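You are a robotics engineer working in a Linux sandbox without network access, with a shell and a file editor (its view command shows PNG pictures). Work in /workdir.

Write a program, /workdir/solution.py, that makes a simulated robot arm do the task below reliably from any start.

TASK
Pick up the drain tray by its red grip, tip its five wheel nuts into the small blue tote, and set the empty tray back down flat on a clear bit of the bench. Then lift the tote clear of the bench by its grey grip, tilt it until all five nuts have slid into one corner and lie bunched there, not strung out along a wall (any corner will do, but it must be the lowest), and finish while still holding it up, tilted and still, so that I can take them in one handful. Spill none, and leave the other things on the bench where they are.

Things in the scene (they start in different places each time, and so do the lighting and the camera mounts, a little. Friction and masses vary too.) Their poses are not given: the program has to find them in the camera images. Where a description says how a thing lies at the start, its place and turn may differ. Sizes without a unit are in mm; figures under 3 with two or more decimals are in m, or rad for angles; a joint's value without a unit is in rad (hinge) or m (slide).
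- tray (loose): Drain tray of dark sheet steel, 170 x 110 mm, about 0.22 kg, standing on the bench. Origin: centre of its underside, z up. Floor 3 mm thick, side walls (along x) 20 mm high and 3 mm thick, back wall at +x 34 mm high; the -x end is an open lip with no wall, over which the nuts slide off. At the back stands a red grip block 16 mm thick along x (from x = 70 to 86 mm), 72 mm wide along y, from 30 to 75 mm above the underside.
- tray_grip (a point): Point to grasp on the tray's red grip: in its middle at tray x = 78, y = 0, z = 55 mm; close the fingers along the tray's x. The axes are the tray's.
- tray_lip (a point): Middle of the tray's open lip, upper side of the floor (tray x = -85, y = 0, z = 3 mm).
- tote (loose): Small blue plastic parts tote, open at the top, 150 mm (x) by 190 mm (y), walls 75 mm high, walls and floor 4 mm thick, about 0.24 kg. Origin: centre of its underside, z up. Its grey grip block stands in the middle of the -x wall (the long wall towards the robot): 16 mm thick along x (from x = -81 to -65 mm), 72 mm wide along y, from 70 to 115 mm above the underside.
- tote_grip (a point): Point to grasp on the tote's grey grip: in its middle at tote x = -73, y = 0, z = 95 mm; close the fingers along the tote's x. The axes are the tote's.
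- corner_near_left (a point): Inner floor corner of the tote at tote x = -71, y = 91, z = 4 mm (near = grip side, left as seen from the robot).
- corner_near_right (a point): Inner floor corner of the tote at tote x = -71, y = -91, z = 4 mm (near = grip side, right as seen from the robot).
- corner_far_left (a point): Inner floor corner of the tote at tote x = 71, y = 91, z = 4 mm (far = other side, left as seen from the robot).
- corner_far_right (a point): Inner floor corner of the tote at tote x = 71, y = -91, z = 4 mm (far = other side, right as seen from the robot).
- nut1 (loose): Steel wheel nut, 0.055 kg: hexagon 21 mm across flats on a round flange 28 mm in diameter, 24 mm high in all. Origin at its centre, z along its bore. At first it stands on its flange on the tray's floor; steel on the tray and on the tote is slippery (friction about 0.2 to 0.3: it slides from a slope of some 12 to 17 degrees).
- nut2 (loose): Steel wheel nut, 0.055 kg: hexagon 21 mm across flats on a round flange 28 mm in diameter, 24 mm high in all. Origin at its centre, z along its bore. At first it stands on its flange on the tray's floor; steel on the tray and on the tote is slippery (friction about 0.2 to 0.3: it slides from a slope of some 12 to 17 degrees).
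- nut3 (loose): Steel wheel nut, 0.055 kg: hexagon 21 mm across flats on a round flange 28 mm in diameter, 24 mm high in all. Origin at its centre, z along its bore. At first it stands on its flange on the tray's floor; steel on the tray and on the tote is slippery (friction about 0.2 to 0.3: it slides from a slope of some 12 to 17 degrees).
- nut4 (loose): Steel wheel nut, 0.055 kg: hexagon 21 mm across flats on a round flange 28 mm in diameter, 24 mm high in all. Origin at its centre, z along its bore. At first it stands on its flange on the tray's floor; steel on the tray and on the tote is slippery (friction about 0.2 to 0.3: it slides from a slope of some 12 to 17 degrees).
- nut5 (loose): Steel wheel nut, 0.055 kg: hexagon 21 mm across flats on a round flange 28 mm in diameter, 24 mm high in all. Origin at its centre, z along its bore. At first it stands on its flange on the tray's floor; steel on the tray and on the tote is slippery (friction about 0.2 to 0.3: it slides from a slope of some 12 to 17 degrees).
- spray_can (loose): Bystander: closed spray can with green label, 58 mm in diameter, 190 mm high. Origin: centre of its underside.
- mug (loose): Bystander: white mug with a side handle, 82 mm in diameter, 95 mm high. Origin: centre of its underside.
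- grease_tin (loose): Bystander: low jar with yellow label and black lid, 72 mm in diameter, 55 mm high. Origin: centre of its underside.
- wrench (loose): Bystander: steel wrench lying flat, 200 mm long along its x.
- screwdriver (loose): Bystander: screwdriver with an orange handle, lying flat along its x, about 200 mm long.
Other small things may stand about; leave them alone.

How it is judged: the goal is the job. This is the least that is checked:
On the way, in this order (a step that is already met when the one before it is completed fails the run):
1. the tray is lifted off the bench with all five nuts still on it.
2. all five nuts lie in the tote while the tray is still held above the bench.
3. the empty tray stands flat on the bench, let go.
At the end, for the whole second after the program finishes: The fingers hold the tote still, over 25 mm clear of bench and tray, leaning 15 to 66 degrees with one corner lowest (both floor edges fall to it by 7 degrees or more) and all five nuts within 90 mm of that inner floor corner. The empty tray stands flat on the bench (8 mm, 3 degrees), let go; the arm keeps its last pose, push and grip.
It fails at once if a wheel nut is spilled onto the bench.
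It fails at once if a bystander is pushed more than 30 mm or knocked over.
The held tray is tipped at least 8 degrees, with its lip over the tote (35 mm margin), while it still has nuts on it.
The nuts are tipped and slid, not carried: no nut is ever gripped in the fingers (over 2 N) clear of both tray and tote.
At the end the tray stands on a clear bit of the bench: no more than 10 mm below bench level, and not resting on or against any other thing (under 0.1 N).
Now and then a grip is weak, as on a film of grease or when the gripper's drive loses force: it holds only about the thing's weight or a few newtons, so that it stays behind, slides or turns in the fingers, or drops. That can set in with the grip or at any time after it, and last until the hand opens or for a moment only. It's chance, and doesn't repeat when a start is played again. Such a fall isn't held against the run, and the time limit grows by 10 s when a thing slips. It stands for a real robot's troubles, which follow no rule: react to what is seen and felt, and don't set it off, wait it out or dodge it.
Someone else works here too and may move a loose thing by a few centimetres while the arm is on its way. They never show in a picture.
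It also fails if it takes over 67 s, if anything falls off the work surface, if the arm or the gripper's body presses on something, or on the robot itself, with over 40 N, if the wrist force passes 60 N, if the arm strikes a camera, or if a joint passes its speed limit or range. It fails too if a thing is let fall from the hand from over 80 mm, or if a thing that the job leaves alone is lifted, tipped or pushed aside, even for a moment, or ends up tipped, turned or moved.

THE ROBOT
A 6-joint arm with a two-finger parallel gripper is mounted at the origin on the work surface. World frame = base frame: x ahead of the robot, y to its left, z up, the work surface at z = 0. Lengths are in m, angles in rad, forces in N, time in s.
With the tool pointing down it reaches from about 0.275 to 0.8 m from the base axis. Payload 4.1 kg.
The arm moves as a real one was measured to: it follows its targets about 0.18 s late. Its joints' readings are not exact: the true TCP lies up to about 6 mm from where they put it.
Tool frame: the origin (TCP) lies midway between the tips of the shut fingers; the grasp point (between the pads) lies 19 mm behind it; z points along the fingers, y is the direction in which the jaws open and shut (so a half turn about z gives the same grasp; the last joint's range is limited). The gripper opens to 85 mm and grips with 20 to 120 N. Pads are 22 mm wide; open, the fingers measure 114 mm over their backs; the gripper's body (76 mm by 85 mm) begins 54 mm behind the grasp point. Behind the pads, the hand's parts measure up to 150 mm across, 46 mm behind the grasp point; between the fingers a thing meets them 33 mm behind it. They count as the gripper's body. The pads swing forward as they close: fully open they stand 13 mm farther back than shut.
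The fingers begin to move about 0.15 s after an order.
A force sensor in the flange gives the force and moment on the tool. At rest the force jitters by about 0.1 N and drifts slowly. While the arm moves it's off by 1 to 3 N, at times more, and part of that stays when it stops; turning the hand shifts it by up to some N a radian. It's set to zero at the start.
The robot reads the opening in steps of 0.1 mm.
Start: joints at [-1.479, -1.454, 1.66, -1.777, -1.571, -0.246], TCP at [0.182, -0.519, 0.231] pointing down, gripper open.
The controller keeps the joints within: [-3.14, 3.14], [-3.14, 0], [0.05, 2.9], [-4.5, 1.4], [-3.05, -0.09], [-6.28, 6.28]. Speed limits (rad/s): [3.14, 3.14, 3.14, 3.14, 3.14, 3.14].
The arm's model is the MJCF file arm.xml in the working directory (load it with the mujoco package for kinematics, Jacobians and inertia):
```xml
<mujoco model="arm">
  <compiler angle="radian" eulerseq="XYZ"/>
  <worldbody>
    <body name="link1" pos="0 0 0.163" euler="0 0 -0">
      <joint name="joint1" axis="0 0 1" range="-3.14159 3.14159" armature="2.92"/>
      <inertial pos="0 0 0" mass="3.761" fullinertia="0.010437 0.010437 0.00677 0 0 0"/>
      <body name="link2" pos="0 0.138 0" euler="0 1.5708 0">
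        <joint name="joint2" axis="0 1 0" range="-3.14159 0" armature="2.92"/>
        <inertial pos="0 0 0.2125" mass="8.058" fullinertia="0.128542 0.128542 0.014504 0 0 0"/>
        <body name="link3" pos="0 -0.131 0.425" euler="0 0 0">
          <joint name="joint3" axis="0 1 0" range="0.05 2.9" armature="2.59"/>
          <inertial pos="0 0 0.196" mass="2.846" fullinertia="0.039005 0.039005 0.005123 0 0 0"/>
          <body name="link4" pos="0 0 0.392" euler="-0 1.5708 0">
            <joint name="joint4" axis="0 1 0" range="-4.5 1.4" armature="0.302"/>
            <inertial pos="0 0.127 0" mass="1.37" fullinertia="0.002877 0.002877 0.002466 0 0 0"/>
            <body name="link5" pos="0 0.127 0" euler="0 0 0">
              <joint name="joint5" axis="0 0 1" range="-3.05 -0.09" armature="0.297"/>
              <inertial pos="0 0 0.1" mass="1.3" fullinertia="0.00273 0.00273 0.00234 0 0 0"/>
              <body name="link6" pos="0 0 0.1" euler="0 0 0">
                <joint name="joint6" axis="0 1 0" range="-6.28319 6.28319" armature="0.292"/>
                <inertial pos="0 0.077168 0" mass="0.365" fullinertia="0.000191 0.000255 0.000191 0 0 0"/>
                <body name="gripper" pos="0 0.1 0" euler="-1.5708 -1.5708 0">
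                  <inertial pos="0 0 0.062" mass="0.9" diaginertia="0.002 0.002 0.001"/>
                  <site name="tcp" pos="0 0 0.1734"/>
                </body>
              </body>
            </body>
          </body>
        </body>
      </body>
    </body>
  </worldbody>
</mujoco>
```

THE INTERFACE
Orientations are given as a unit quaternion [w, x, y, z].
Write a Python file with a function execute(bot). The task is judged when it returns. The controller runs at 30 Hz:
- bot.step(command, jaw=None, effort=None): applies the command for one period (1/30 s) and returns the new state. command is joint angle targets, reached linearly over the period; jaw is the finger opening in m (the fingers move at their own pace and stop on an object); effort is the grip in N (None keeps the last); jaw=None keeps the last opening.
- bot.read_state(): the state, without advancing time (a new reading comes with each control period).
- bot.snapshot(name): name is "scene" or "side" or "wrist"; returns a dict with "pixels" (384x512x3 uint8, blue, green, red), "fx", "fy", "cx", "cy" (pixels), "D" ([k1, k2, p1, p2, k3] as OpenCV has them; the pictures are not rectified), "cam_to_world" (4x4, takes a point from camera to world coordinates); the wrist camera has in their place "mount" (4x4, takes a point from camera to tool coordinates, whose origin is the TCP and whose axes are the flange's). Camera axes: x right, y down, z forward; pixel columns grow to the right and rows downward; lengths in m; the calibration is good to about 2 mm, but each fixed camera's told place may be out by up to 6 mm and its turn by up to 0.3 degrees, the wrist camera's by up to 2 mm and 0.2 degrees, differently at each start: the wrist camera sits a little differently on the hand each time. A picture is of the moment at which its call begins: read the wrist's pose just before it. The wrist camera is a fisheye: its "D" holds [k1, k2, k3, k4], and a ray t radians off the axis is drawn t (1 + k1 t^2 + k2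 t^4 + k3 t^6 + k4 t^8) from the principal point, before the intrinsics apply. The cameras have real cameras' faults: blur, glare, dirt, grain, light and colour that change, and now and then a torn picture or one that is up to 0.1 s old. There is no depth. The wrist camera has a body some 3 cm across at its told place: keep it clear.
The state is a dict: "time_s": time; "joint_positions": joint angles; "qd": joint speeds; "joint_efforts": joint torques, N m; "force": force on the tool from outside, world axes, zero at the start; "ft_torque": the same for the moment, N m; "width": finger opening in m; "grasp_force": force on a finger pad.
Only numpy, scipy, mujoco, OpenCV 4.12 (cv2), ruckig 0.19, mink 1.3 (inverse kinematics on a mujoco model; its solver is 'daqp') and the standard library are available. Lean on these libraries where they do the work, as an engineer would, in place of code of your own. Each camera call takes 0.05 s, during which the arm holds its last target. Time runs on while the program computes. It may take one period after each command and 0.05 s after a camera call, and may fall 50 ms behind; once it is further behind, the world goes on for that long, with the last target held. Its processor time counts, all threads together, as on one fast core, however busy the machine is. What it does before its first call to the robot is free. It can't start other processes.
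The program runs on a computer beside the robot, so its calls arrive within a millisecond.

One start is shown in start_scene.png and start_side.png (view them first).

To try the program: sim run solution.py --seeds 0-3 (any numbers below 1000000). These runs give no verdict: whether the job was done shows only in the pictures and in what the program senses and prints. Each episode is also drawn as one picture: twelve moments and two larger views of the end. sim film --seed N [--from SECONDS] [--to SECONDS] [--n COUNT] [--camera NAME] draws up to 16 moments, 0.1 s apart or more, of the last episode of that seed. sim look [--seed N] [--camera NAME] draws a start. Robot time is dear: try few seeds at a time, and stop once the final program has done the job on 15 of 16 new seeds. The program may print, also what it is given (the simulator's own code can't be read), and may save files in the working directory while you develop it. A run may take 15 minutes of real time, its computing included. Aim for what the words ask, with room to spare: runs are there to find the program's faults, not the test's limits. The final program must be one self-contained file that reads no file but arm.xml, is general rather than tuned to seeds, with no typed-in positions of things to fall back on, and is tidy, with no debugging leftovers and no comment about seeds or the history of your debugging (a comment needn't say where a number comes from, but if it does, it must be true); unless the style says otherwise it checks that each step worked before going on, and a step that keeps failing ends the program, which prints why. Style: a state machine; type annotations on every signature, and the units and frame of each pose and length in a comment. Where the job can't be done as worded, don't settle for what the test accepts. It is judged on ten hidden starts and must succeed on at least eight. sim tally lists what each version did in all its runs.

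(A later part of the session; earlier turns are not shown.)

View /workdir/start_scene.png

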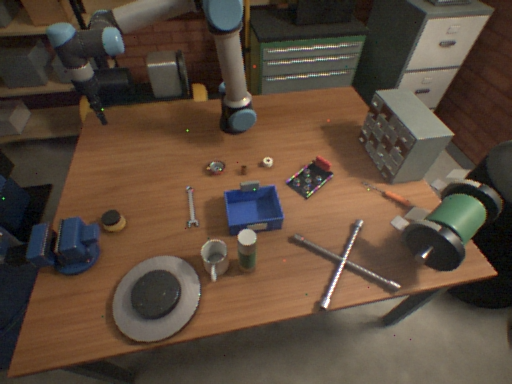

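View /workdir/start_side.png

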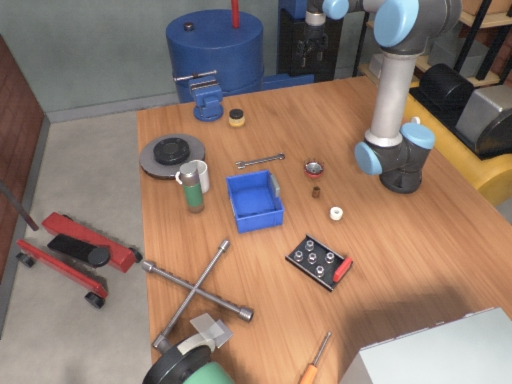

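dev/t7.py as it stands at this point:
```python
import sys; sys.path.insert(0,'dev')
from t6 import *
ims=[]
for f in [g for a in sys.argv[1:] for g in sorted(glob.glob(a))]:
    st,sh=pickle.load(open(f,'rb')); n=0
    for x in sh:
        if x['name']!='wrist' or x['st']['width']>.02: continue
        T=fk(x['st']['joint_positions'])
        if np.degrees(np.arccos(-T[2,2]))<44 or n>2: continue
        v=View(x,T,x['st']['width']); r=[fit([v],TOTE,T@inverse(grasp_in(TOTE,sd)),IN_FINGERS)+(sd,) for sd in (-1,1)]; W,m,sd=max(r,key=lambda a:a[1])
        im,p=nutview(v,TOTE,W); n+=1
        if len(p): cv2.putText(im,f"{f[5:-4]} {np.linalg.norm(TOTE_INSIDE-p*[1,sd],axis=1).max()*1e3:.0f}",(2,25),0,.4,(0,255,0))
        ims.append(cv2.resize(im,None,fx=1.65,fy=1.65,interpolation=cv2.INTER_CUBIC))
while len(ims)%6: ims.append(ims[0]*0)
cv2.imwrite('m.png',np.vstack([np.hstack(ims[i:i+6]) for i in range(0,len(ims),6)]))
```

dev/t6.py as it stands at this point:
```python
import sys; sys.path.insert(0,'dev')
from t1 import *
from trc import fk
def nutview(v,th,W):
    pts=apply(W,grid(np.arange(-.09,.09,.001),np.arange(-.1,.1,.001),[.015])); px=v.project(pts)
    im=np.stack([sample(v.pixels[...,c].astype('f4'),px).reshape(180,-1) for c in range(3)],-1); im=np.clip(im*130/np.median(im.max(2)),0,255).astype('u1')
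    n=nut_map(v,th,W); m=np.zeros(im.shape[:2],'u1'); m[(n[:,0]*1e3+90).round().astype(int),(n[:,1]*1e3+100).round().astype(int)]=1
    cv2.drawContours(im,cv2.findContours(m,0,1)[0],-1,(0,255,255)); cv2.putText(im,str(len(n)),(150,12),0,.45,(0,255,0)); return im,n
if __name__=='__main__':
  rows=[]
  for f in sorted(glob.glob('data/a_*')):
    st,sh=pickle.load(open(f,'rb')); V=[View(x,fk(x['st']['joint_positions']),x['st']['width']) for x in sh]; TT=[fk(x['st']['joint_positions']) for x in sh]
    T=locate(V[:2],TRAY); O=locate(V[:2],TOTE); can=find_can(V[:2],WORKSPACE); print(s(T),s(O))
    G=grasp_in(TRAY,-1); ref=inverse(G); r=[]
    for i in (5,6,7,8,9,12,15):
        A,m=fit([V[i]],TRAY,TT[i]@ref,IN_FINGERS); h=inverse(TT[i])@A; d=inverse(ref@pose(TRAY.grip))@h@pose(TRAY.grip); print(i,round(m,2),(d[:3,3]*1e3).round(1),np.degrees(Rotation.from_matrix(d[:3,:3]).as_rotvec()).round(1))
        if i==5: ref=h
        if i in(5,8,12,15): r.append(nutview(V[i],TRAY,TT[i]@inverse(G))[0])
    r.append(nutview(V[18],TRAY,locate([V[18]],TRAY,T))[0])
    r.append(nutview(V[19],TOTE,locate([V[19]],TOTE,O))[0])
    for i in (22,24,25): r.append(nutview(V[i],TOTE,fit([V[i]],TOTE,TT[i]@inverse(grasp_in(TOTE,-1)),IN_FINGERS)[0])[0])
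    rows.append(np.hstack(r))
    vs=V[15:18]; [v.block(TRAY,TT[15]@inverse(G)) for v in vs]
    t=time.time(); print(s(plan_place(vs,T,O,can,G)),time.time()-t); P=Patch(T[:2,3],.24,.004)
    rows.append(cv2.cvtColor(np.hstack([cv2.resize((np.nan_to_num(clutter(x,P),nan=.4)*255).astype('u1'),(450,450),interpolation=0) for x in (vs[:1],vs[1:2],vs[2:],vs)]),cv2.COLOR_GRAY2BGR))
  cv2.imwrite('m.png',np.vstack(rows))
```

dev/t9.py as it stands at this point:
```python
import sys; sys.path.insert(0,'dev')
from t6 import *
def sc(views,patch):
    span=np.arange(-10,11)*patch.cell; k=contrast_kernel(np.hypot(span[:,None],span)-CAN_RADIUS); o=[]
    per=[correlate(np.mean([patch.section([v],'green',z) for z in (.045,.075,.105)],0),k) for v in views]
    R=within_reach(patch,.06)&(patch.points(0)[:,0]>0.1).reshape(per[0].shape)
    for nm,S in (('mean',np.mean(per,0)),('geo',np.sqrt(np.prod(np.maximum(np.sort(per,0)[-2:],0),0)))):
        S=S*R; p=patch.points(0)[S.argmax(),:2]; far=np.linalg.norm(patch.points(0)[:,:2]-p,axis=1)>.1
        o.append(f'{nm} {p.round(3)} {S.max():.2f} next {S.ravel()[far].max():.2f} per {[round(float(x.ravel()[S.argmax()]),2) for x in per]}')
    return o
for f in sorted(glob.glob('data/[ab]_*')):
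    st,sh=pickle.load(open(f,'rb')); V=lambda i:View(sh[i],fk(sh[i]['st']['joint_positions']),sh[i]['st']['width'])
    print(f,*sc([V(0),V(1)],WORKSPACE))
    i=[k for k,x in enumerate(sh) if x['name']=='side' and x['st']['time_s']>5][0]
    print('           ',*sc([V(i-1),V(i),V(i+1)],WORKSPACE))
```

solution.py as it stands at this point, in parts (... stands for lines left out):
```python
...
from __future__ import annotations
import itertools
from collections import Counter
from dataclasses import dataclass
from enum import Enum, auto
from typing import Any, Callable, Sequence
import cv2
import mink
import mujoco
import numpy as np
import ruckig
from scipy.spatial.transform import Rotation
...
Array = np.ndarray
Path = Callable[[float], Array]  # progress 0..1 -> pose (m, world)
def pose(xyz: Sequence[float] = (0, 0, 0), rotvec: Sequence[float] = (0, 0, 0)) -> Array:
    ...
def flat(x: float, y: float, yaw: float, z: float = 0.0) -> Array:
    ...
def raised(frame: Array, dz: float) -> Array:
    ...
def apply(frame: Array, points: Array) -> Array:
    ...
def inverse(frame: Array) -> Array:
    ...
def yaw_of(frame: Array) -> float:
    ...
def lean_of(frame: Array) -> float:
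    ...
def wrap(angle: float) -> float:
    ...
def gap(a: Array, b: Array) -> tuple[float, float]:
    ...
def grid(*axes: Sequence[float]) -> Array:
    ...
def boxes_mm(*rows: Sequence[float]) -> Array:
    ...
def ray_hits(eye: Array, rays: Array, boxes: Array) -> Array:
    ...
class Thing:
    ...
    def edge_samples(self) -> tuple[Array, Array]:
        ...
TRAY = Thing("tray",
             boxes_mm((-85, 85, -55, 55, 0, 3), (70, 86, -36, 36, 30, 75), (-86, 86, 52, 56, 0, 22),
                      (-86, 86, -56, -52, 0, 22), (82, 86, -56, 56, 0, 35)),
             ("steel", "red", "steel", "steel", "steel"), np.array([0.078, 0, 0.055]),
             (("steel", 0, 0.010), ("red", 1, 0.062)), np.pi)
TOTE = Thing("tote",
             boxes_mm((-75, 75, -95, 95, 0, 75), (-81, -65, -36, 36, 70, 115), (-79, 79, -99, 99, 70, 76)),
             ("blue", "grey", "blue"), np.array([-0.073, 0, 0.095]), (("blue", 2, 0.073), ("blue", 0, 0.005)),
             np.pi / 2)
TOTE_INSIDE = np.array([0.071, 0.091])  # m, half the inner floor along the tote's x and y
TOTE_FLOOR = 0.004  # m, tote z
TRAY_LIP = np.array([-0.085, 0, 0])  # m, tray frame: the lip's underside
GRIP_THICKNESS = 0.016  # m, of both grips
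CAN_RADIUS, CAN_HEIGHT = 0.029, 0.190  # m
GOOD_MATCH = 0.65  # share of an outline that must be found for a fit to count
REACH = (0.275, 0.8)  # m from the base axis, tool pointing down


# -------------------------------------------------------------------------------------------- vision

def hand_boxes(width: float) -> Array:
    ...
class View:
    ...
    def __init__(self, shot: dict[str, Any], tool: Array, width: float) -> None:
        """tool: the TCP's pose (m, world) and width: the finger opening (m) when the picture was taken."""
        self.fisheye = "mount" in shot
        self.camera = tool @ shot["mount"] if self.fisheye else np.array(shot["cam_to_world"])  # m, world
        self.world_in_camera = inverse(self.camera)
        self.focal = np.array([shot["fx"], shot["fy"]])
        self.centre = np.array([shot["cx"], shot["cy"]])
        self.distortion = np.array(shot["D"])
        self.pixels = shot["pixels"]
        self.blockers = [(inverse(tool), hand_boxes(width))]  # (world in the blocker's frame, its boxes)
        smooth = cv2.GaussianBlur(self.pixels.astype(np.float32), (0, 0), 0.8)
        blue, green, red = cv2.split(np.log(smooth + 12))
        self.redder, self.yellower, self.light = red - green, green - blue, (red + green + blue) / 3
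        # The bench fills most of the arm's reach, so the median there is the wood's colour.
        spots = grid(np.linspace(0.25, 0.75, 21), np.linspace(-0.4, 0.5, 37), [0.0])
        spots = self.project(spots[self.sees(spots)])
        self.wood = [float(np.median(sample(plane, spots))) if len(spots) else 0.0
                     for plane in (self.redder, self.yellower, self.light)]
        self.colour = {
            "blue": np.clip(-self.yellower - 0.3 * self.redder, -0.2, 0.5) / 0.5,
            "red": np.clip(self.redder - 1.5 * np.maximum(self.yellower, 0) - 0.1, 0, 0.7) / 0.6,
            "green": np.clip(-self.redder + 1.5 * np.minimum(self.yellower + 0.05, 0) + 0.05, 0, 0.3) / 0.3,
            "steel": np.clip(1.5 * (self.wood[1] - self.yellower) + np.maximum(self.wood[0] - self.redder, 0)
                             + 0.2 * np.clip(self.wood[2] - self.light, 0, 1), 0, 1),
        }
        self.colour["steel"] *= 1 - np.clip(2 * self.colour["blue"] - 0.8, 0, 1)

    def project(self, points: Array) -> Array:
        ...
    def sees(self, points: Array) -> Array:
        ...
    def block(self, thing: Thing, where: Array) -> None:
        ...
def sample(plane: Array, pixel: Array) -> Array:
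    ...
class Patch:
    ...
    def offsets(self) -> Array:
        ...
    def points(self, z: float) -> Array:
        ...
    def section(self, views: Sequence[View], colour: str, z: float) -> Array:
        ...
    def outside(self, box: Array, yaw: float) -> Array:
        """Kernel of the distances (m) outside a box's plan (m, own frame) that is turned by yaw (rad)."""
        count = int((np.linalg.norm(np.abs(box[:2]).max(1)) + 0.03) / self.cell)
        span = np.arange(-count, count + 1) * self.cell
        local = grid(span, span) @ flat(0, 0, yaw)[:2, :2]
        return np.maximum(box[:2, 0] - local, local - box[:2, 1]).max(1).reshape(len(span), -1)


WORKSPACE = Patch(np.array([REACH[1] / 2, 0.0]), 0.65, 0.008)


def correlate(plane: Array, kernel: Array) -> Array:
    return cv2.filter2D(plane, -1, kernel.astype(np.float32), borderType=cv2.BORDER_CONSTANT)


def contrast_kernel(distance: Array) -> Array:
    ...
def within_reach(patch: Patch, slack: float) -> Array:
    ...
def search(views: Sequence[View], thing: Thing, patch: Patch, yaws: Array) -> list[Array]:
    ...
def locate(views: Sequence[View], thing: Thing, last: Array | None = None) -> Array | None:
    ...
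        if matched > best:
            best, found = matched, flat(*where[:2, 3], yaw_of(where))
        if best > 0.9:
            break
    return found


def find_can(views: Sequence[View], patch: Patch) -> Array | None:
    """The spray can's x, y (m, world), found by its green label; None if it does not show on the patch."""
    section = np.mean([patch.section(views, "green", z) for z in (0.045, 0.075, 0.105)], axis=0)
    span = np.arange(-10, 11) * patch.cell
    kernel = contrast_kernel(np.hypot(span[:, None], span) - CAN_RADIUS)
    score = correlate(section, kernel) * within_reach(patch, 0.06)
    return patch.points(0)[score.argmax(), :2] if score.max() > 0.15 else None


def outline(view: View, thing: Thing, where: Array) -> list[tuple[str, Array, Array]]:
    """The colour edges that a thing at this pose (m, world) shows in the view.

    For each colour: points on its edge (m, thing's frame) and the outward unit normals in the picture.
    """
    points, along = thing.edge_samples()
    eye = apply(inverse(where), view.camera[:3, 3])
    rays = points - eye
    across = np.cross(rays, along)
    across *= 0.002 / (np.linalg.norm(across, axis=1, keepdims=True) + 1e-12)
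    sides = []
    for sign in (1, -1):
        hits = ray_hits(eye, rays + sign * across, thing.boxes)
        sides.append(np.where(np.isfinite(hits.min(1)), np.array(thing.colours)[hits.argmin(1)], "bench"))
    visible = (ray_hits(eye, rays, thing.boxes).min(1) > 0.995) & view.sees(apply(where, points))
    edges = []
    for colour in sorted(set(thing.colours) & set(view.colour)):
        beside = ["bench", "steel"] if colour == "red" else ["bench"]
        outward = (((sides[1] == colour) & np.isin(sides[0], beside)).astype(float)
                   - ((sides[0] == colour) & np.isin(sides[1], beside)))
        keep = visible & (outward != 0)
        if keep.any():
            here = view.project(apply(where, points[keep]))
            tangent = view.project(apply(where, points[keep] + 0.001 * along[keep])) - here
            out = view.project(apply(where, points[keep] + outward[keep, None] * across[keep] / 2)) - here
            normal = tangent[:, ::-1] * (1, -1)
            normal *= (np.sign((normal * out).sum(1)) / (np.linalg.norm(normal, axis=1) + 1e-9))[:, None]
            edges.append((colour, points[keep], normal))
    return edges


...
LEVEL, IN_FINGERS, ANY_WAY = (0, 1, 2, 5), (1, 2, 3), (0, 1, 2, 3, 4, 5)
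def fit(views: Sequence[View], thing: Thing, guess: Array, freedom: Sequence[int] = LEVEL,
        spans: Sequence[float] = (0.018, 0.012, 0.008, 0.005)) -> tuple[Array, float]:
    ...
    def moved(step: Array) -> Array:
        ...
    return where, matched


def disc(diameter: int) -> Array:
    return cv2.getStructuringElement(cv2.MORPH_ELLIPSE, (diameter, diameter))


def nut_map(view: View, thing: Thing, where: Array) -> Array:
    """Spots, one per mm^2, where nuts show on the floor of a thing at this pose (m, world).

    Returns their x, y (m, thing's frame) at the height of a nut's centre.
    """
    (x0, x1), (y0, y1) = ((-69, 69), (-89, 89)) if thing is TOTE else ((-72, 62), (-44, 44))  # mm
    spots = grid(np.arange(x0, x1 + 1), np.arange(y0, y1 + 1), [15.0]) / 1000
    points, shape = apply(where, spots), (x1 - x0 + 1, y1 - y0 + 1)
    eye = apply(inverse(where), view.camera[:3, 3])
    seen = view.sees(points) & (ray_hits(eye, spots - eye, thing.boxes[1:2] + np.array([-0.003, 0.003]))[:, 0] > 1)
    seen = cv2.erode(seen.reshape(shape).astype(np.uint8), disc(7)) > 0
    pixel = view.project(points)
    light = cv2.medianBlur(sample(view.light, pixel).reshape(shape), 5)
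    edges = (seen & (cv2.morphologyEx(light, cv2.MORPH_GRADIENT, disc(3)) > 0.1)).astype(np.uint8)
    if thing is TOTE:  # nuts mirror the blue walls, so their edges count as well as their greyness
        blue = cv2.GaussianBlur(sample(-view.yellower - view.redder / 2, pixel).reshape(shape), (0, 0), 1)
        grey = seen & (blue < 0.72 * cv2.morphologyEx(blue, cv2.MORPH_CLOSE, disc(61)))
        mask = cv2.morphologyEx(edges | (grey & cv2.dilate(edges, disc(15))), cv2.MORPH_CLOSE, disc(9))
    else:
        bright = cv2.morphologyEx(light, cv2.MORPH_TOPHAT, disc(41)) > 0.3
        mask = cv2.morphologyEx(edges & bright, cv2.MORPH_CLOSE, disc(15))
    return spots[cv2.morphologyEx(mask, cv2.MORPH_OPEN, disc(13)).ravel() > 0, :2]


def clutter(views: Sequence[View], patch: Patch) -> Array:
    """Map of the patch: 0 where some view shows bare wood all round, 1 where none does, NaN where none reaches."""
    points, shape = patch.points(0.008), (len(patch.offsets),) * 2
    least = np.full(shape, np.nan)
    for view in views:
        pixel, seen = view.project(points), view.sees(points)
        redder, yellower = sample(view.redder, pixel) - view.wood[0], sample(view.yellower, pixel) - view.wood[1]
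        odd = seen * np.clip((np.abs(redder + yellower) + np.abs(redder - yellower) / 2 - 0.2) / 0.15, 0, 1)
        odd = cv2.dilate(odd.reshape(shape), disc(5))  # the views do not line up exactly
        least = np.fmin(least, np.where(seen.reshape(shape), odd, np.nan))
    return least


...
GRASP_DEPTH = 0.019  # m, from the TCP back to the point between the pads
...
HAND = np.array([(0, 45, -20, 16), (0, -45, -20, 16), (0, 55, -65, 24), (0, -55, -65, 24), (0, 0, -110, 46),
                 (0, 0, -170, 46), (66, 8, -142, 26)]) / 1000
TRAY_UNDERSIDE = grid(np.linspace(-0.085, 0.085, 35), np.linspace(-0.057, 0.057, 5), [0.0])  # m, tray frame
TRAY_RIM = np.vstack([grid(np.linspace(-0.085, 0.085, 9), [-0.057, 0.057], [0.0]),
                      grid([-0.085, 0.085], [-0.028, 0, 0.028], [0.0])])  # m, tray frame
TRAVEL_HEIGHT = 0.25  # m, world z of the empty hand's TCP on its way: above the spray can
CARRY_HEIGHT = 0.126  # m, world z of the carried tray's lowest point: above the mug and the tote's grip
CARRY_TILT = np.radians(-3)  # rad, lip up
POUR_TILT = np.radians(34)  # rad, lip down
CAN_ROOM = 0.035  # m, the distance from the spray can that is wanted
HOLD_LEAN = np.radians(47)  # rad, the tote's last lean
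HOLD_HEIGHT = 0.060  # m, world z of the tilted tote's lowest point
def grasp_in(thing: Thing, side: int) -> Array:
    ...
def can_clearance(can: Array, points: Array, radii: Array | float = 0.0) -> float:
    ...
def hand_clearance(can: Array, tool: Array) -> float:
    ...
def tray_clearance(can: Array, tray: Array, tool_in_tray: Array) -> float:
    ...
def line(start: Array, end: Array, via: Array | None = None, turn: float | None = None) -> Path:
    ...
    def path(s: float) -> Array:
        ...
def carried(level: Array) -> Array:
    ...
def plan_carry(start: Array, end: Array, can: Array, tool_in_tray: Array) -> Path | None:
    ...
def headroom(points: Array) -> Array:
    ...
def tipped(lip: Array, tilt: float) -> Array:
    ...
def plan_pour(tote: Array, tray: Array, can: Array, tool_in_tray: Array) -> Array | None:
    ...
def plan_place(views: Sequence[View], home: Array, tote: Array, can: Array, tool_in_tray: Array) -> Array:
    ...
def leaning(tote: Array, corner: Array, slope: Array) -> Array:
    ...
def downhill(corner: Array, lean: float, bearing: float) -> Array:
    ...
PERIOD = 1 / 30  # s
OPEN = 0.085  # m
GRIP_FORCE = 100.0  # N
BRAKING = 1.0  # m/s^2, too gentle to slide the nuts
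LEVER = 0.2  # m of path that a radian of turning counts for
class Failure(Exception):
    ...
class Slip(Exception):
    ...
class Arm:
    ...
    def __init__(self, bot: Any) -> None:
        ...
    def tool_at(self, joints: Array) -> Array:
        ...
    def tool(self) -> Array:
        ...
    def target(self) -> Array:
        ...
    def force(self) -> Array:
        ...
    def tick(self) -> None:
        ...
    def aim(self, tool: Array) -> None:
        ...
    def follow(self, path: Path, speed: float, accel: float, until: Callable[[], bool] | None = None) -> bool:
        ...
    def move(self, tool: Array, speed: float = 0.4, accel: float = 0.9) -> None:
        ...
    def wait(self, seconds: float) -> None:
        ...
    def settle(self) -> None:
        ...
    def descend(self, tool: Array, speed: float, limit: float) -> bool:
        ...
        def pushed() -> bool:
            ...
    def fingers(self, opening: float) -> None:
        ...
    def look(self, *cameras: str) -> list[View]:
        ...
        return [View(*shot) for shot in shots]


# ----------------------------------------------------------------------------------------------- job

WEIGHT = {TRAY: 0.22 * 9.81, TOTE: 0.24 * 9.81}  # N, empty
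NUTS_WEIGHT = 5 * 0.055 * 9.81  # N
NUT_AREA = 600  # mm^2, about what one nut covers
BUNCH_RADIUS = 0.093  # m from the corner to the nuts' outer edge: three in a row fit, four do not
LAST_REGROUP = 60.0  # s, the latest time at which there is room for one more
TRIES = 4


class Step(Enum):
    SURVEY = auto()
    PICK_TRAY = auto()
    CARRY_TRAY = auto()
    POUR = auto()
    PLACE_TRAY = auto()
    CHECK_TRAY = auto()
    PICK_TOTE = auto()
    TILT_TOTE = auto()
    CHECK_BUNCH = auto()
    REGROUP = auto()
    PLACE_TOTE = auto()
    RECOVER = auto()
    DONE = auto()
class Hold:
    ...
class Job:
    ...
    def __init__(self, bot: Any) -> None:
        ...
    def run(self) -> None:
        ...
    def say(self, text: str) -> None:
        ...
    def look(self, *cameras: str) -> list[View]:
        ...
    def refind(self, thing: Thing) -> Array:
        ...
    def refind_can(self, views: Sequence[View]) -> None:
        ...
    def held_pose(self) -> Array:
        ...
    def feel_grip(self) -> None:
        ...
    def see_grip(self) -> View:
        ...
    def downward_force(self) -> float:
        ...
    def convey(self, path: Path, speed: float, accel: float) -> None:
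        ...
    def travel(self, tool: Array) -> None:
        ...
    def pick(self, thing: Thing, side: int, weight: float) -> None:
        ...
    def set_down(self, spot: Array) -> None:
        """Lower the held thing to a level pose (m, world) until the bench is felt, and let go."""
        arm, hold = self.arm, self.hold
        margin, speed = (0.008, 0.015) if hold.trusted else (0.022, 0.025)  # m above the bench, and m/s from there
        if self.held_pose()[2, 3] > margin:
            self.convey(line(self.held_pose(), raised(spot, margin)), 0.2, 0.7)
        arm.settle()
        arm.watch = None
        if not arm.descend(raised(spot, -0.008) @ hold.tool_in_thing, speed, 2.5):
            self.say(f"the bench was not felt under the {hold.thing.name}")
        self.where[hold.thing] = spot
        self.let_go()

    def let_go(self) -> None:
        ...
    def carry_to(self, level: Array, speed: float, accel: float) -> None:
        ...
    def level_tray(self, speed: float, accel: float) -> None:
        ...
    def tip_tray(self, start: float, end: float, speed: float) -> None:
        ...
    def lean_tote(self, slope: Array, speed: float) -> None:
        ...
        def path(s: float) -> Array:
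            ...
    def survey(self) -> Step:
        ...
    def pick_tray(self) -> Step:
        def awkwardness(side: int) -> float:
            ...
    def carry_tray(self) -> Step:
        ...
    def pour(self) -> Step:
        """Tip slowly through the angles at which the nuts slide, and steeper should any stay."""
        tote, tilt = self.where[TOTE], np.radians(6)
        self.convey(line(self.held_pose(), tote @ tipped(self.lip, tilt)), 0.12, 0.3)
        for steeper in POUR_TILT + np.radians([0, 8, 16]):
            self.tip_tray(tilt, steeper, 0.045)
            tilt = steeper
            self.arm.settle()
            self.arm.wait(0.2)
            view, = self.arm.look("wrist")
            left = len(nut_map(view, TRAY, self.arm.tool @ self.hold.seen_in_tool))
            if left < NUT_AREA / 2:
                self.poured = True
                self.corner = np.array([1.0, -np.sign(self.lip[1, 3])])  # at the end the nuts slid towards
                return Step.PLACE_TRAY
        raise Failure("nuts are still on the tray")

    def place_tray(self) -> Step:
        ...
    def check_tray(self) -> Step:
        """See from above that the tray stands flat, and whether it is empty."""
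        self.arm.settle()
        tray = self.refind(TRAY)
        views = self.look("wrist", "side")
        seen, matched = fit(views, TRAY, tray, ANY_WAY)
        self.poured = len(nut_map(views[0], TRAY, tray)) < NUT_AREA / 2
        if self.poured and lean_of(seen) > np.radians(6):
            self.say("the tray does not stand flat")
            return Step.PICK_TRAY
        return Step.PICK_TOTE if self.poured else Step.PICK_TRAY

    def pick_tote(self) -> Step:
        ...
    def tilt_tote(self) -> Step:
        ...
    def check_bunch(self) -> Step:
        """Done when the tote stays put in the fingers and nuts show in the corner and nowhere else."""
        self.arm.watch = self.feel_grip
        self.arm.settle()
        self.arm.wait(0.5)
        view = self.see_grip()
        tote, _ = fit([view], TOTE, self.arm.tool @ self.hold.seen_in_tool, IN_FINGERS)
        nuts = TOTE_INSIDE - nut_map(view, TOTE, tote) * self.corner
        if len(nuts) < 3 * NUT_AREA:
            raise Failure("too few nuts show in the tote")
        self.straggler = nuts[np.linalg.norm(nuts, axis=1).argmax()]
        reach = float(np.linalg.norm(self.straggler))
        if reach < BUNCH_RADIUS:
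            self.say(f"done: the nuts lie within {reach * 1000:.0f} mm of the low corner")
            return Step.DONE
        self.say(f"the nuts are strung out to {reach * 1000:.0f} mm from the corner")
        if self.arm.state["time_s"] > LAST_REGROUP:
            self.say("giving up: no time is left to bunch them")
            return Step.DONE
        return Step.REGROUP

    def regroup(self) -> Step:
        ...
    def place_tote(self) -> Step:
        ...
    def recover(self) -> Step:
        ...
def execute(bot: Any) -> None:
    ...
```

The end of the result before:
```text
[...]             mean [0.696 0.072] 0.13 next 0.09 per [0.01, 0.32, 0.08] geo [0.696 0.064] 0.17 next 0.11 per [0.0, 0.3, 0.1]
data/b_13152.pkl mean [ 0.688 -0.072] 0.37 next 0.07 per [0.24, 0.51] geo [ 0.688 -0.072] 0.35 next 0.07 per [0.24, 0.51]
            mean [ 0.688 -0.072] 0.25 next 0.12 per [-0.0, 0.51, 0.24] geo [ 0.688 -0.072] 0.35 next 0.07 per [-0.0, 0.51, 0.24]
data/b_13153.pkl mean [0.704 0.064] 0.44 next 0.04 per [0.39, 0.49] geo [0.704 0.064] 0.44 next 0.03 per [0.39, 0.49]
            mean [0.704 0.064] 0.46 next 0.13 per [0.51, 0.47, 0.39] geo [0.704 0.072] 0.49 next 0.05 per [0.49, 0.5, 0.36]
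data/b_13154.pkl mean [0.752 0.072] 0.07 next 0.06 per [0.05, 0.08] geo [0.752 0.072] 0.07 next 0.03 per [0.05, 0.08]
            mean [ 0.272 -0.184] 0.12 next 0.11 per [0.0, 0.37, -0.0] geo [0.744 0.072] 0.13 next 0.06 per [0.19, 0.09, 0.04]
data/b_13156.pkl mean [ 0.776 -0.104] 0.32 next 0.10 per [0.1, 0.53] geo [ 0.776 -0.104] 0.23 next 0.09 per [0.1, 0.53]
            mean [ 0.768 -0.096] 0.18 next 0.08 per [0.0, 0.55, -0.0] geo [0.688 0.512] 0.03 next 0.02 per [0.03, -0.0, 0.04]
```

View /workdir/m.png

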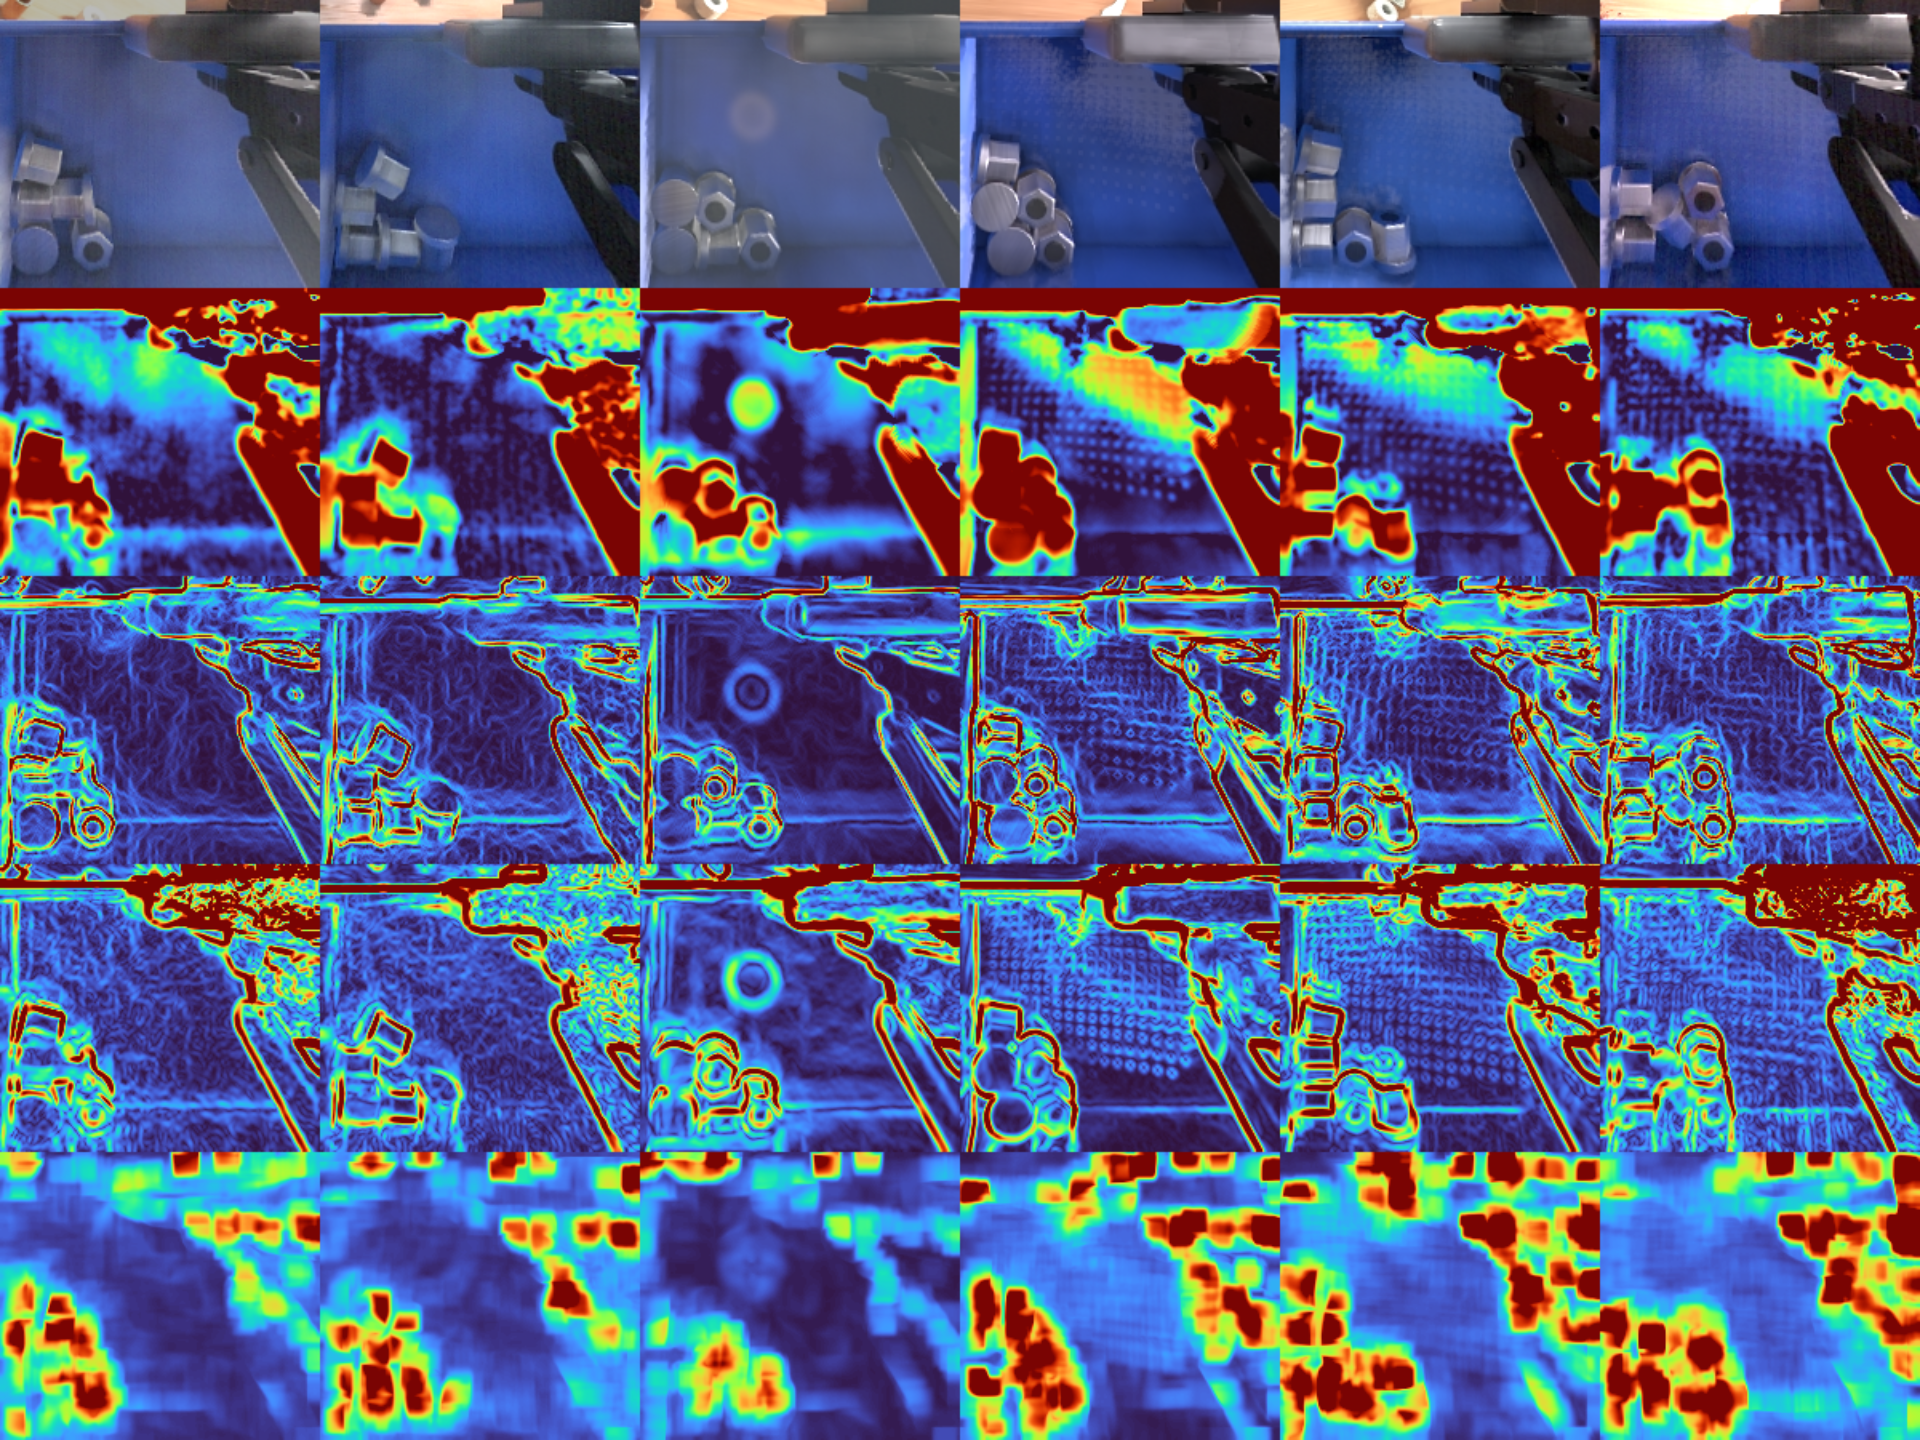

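```bash
cd /workdir; python - <<'E'
s=open('dev/src.py').read()
a=s.index("def nut_map("); b=s.index("def clutter")
s=s[:a]+'''def floor_pixels(view: View, thing: Thing, where: Array, limits: Array) -> tuple[Array, Array, Array]:
    """A millimetre grid over the floor of a thing at this pose (m, world), at the height of a nut's centre.

    limits: [x or y, low or high] in mm, thing's frame. Returns maps [x, y] of the spots (m, thing's frame), of
    their pixels and of whether they are in clear sight.
    """
    xs, ys = (np.arange(low, high + 1) / 1000 for low, high in limits)
    spots, shape = grid(xs, ys, [0.015]), (len(xs), len(ys))
    points, eye = apply(where, spots), apply(inverse(where), view.camera[:3, 3])
    past_grip = ray_hits(eye, spots - eye, thing.boxes[1:2] + np.array([-0.003, 0.003]))[:, 0] > 1
    seen = cv2.erode((view.sees(points) & past_grip).reshape(shape).astype(np.uint8), disc(9))
    return spots.reshape(*shape, 3), view.project(points).reshape(*shape, 2), seen


def edge_strength(plane: Array) -> Array:
    return cv2.morphologyEx(plane, cv2.MORPH_GRADIENT, disc(3))


def solid(edges: Array) -> Array:
    """The patches that a mask of edges (1 mm cells) encloses, without its lone lines and specks."""
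    padded = np.pad(edges, 20)
    return cv2.morphologyEx(cv2.morphologyEx(padded, cv2.MORPH_CLOSE, disc(17)), cv2.MORPH_OPEN, disc(11))[20:-20, 20:-20]


def tray_is_empty(view: View, where: Array) -> bool:
    """Whether no nut, bright and sharp-edged, shows on the tray at this pose (m, world)."""
    _, pixel, seen = floor_pixels(view, TRAY, where, np.array([(-72, 62), (-44, 44)]))
    light = cv2.medianBlur(sample(view.light, pixel), 5)
    bright = cv2.morphologyEx(light, cv2.MORPH_TOPHAT, disc(41)) > 0.3
    return bool(solid(seen & bright & (edge_strength(light) > 0.1)).sum() < NUT_AREA / 2)


def heap_in_tote(view: View, where: Array) -> Array:
    """The x, y (m, tote frame), one per mm^2, covered by the heap of nuts in the tote at this pose (m, world).

    The nuts mirror the blue walls and the floor has grey glare, so they are told by their sharp edges.
    """
    spots, pixel, seen = floor_pixels(view, TOTE, where, np.array([(-58, 80), (-87, 87)]))
    light = cv2.medianBlur(sample(view.light, pixel), 5)
    blue = cv2.GaussianBlur(sample(-view.yellower - view.redder / 2, pixel), (0, 0), 1)
    strength = np.hypot(edge_strength(light), edge_strength(blue) / max(float(np.median(blue[seen > 0])), 0.2))
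    nuts = solid(seen & (strength > max(0.17, 3.2 * np.median(strength[seen > 0]))))
    count, groups = cv2.connectedComponents(cv2.dilate(nuts, disc(25)))
    sizes = np.bincount(groups[nuts > 0], minlength=count)
    return spots[(nuts > 0) & (groups == sizes.argmax())][:, :2]


'''+s[b:]
s=s.replace("NUT_AREA = 600  # mm^2, about what one nut covers\n","").replace("GOOD_MATCH = ","NUT_AREA = 600  # mm^2, about what one nut covers\nGOOD_MATCH = ")
s=s.replace('''            left = len(nut_map(view, TRAY, self.arm.tool @ self.hold.seen_in_tool))
            DBG(self,'left',left)
            if left < NUT_AREA / 2:''','''            if tray_is_empty(view, self.arm.tool @ self.hold.seen_in_tool):''')
s=s.replace("len(nut_map(views[0], TRAY, tray)) < NUT_AREA / 2","tray_is_empty(views[0], tray)").replace("nut_map(view, TOTE, tote)","heap_in_tote(view, tote)")
s=s.replace('''"green": np.clip(-self.redder + 1.5 * np.minimum(self.yellower + 0.05, 0) + 0.05, 0, 0.3) / 0.3,''','''"green": np.clip(np.minimum(0.08 - cv2.blur(self.redder, (3, 3)),
                                        0.3 + cv2.blur(self.yellower, (3, 3))), 0, 0.3) / 0.3,''')
a=s.index("def find_can("); b=s.index("def outline")
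s=s[:a]+'''def find_can(views: Sequence[View], patch: Patch) -> Array | None:
    """The spray can's x, y (m, world) where two views agree on its green label; None if they do not."""
    span = np.arange(-10, 11) * patch.cell
    kernel = contrast_kernel(np.hypot(span[:, None], span) - CAN_RADIUS)
    scores = [correlate(np.mean([patch.section([view], "green", z) for z in (0.045, 0.075, 0.105)], axis=0), kernel)
              for view in views]
    score = np.sqrt(np.maximum(np.sort(scores, axis=0)[-2:], 0).prod(0)) * within_reach(patch, 0.06)
    return patch.points(0)[score.argmax(), :2] if score.max() > 0.1 else None


'''+s[b:]
s=s.replace("WORKSPACE = Patch(np.array([REACH[1] / 2, 0.0]), 0.65, 0.008)","WORKSPACE = Patch(np.array([0.7, 0.0]), 0.6, 0.008)  # ahead of the robot's base")
s=s.replace('''        if not arm.descend(raised(spot, -0.008) @ hold.tool_in_thing, speed, 2.5):
            self.say(f"the bench was not felt under the {hold.thing.name}")
''','''        arm.descend(raised(spot, -0.004) @ hold.tool_in_thing, speed, 2.5)
''')
open('dev/src.py','w').write(s)
s=open('dev/t6.py').read()
s=s[:s.index("if __name__")].replace("nut_map(v,th,W)","heap_in_tote(v,W)")
open('dev/t6.py','w').write(s)
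E
python dev/t9.py; python dev/t7.py 'data/[ab]_*'
```

View /workdir/m.png

```text
data/a_9375.pkl mean [0.676 0.072] 0.30 next 0.16 per [0.09, 0.51] geo [0.684 0.064] 0.23 next 0.15 per [0.13, 0.43]
            mean [0.676 0.064] 0.36 next 0.11 per [0.49, 0.44, 0.14] geo [0.676 0.072] 0.47 next 0.13 per [0.47, 0.47, 0.12]
data/a_9376.pkl mean [0.692 0.064] 0.29 next 0.17 per [0.15, 0.43] geo [0.7   0.064] 0.25 next 0.17 per [0.19, 0.34]
            mean [0.692 0.072] 0.16 next 0.14 per [0.02, 0.37, 0.08] geo [0.7   0.064] 0.21 next 0.19 per [-0.0, 0.31, 0.14]
data/b_13152.pkl mean [ 0.684 -0.072] 0.39 next 0.14 per [0.27, 0.5] geo [ 0.692 -0.072] 0.37 next 0.12 per [0.29, 0.48]
            mean [ 0.684 -0.072] 0.25 next 0.11 per [-0.0, 0.5, 0.26] geo [ 0.692 -0.072] 0.37 next 0.10 per [-0.0, 0.48, 0.28]
data/b_13153.pkl mean [0.708 0.064] 0.46 next 0.08 per [0.44, 0.47] geo [0.708 0.064] 0.46 next 0.08 per [0.44, 0.47]
            mean [0.708 0.064] 0.49 next 0.13 per [0.54, 0.47, 0.45] geo [0.7   0.072] 0.51 next 0.10 per [0.51, 0.51, 0.37]
data/b_13154.pkl mean [0.748 0.072] 0.10 next 0.08 per [0.07, 0.12] geo [0.756 0.072] 0.09 next 0.07 per [0.08, 0.11]
            mean [ 0.268 -0.184] 0.14 next 0.13 per [0.0, 0.42, -0.0] geo [0.74  0.072] 0.16 next 0.12 per [0.2, 0.12, 0.05]
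data/b_13156.pkl mean [ 0.772 -0.104] 0.34 next 0.14 per [0.11, 0.57] geo [ 0.772 -0.104] 0.25 next 0.13 per [0.11, 0.57]
            mean [ 0.772 -0.104] 0.19 next 0.09 per [-0.0, 0.57, -0.0] geo [0.508 0.32 ] 0.04 next 0.03 per [0.03, 0.06, 0.03]
```

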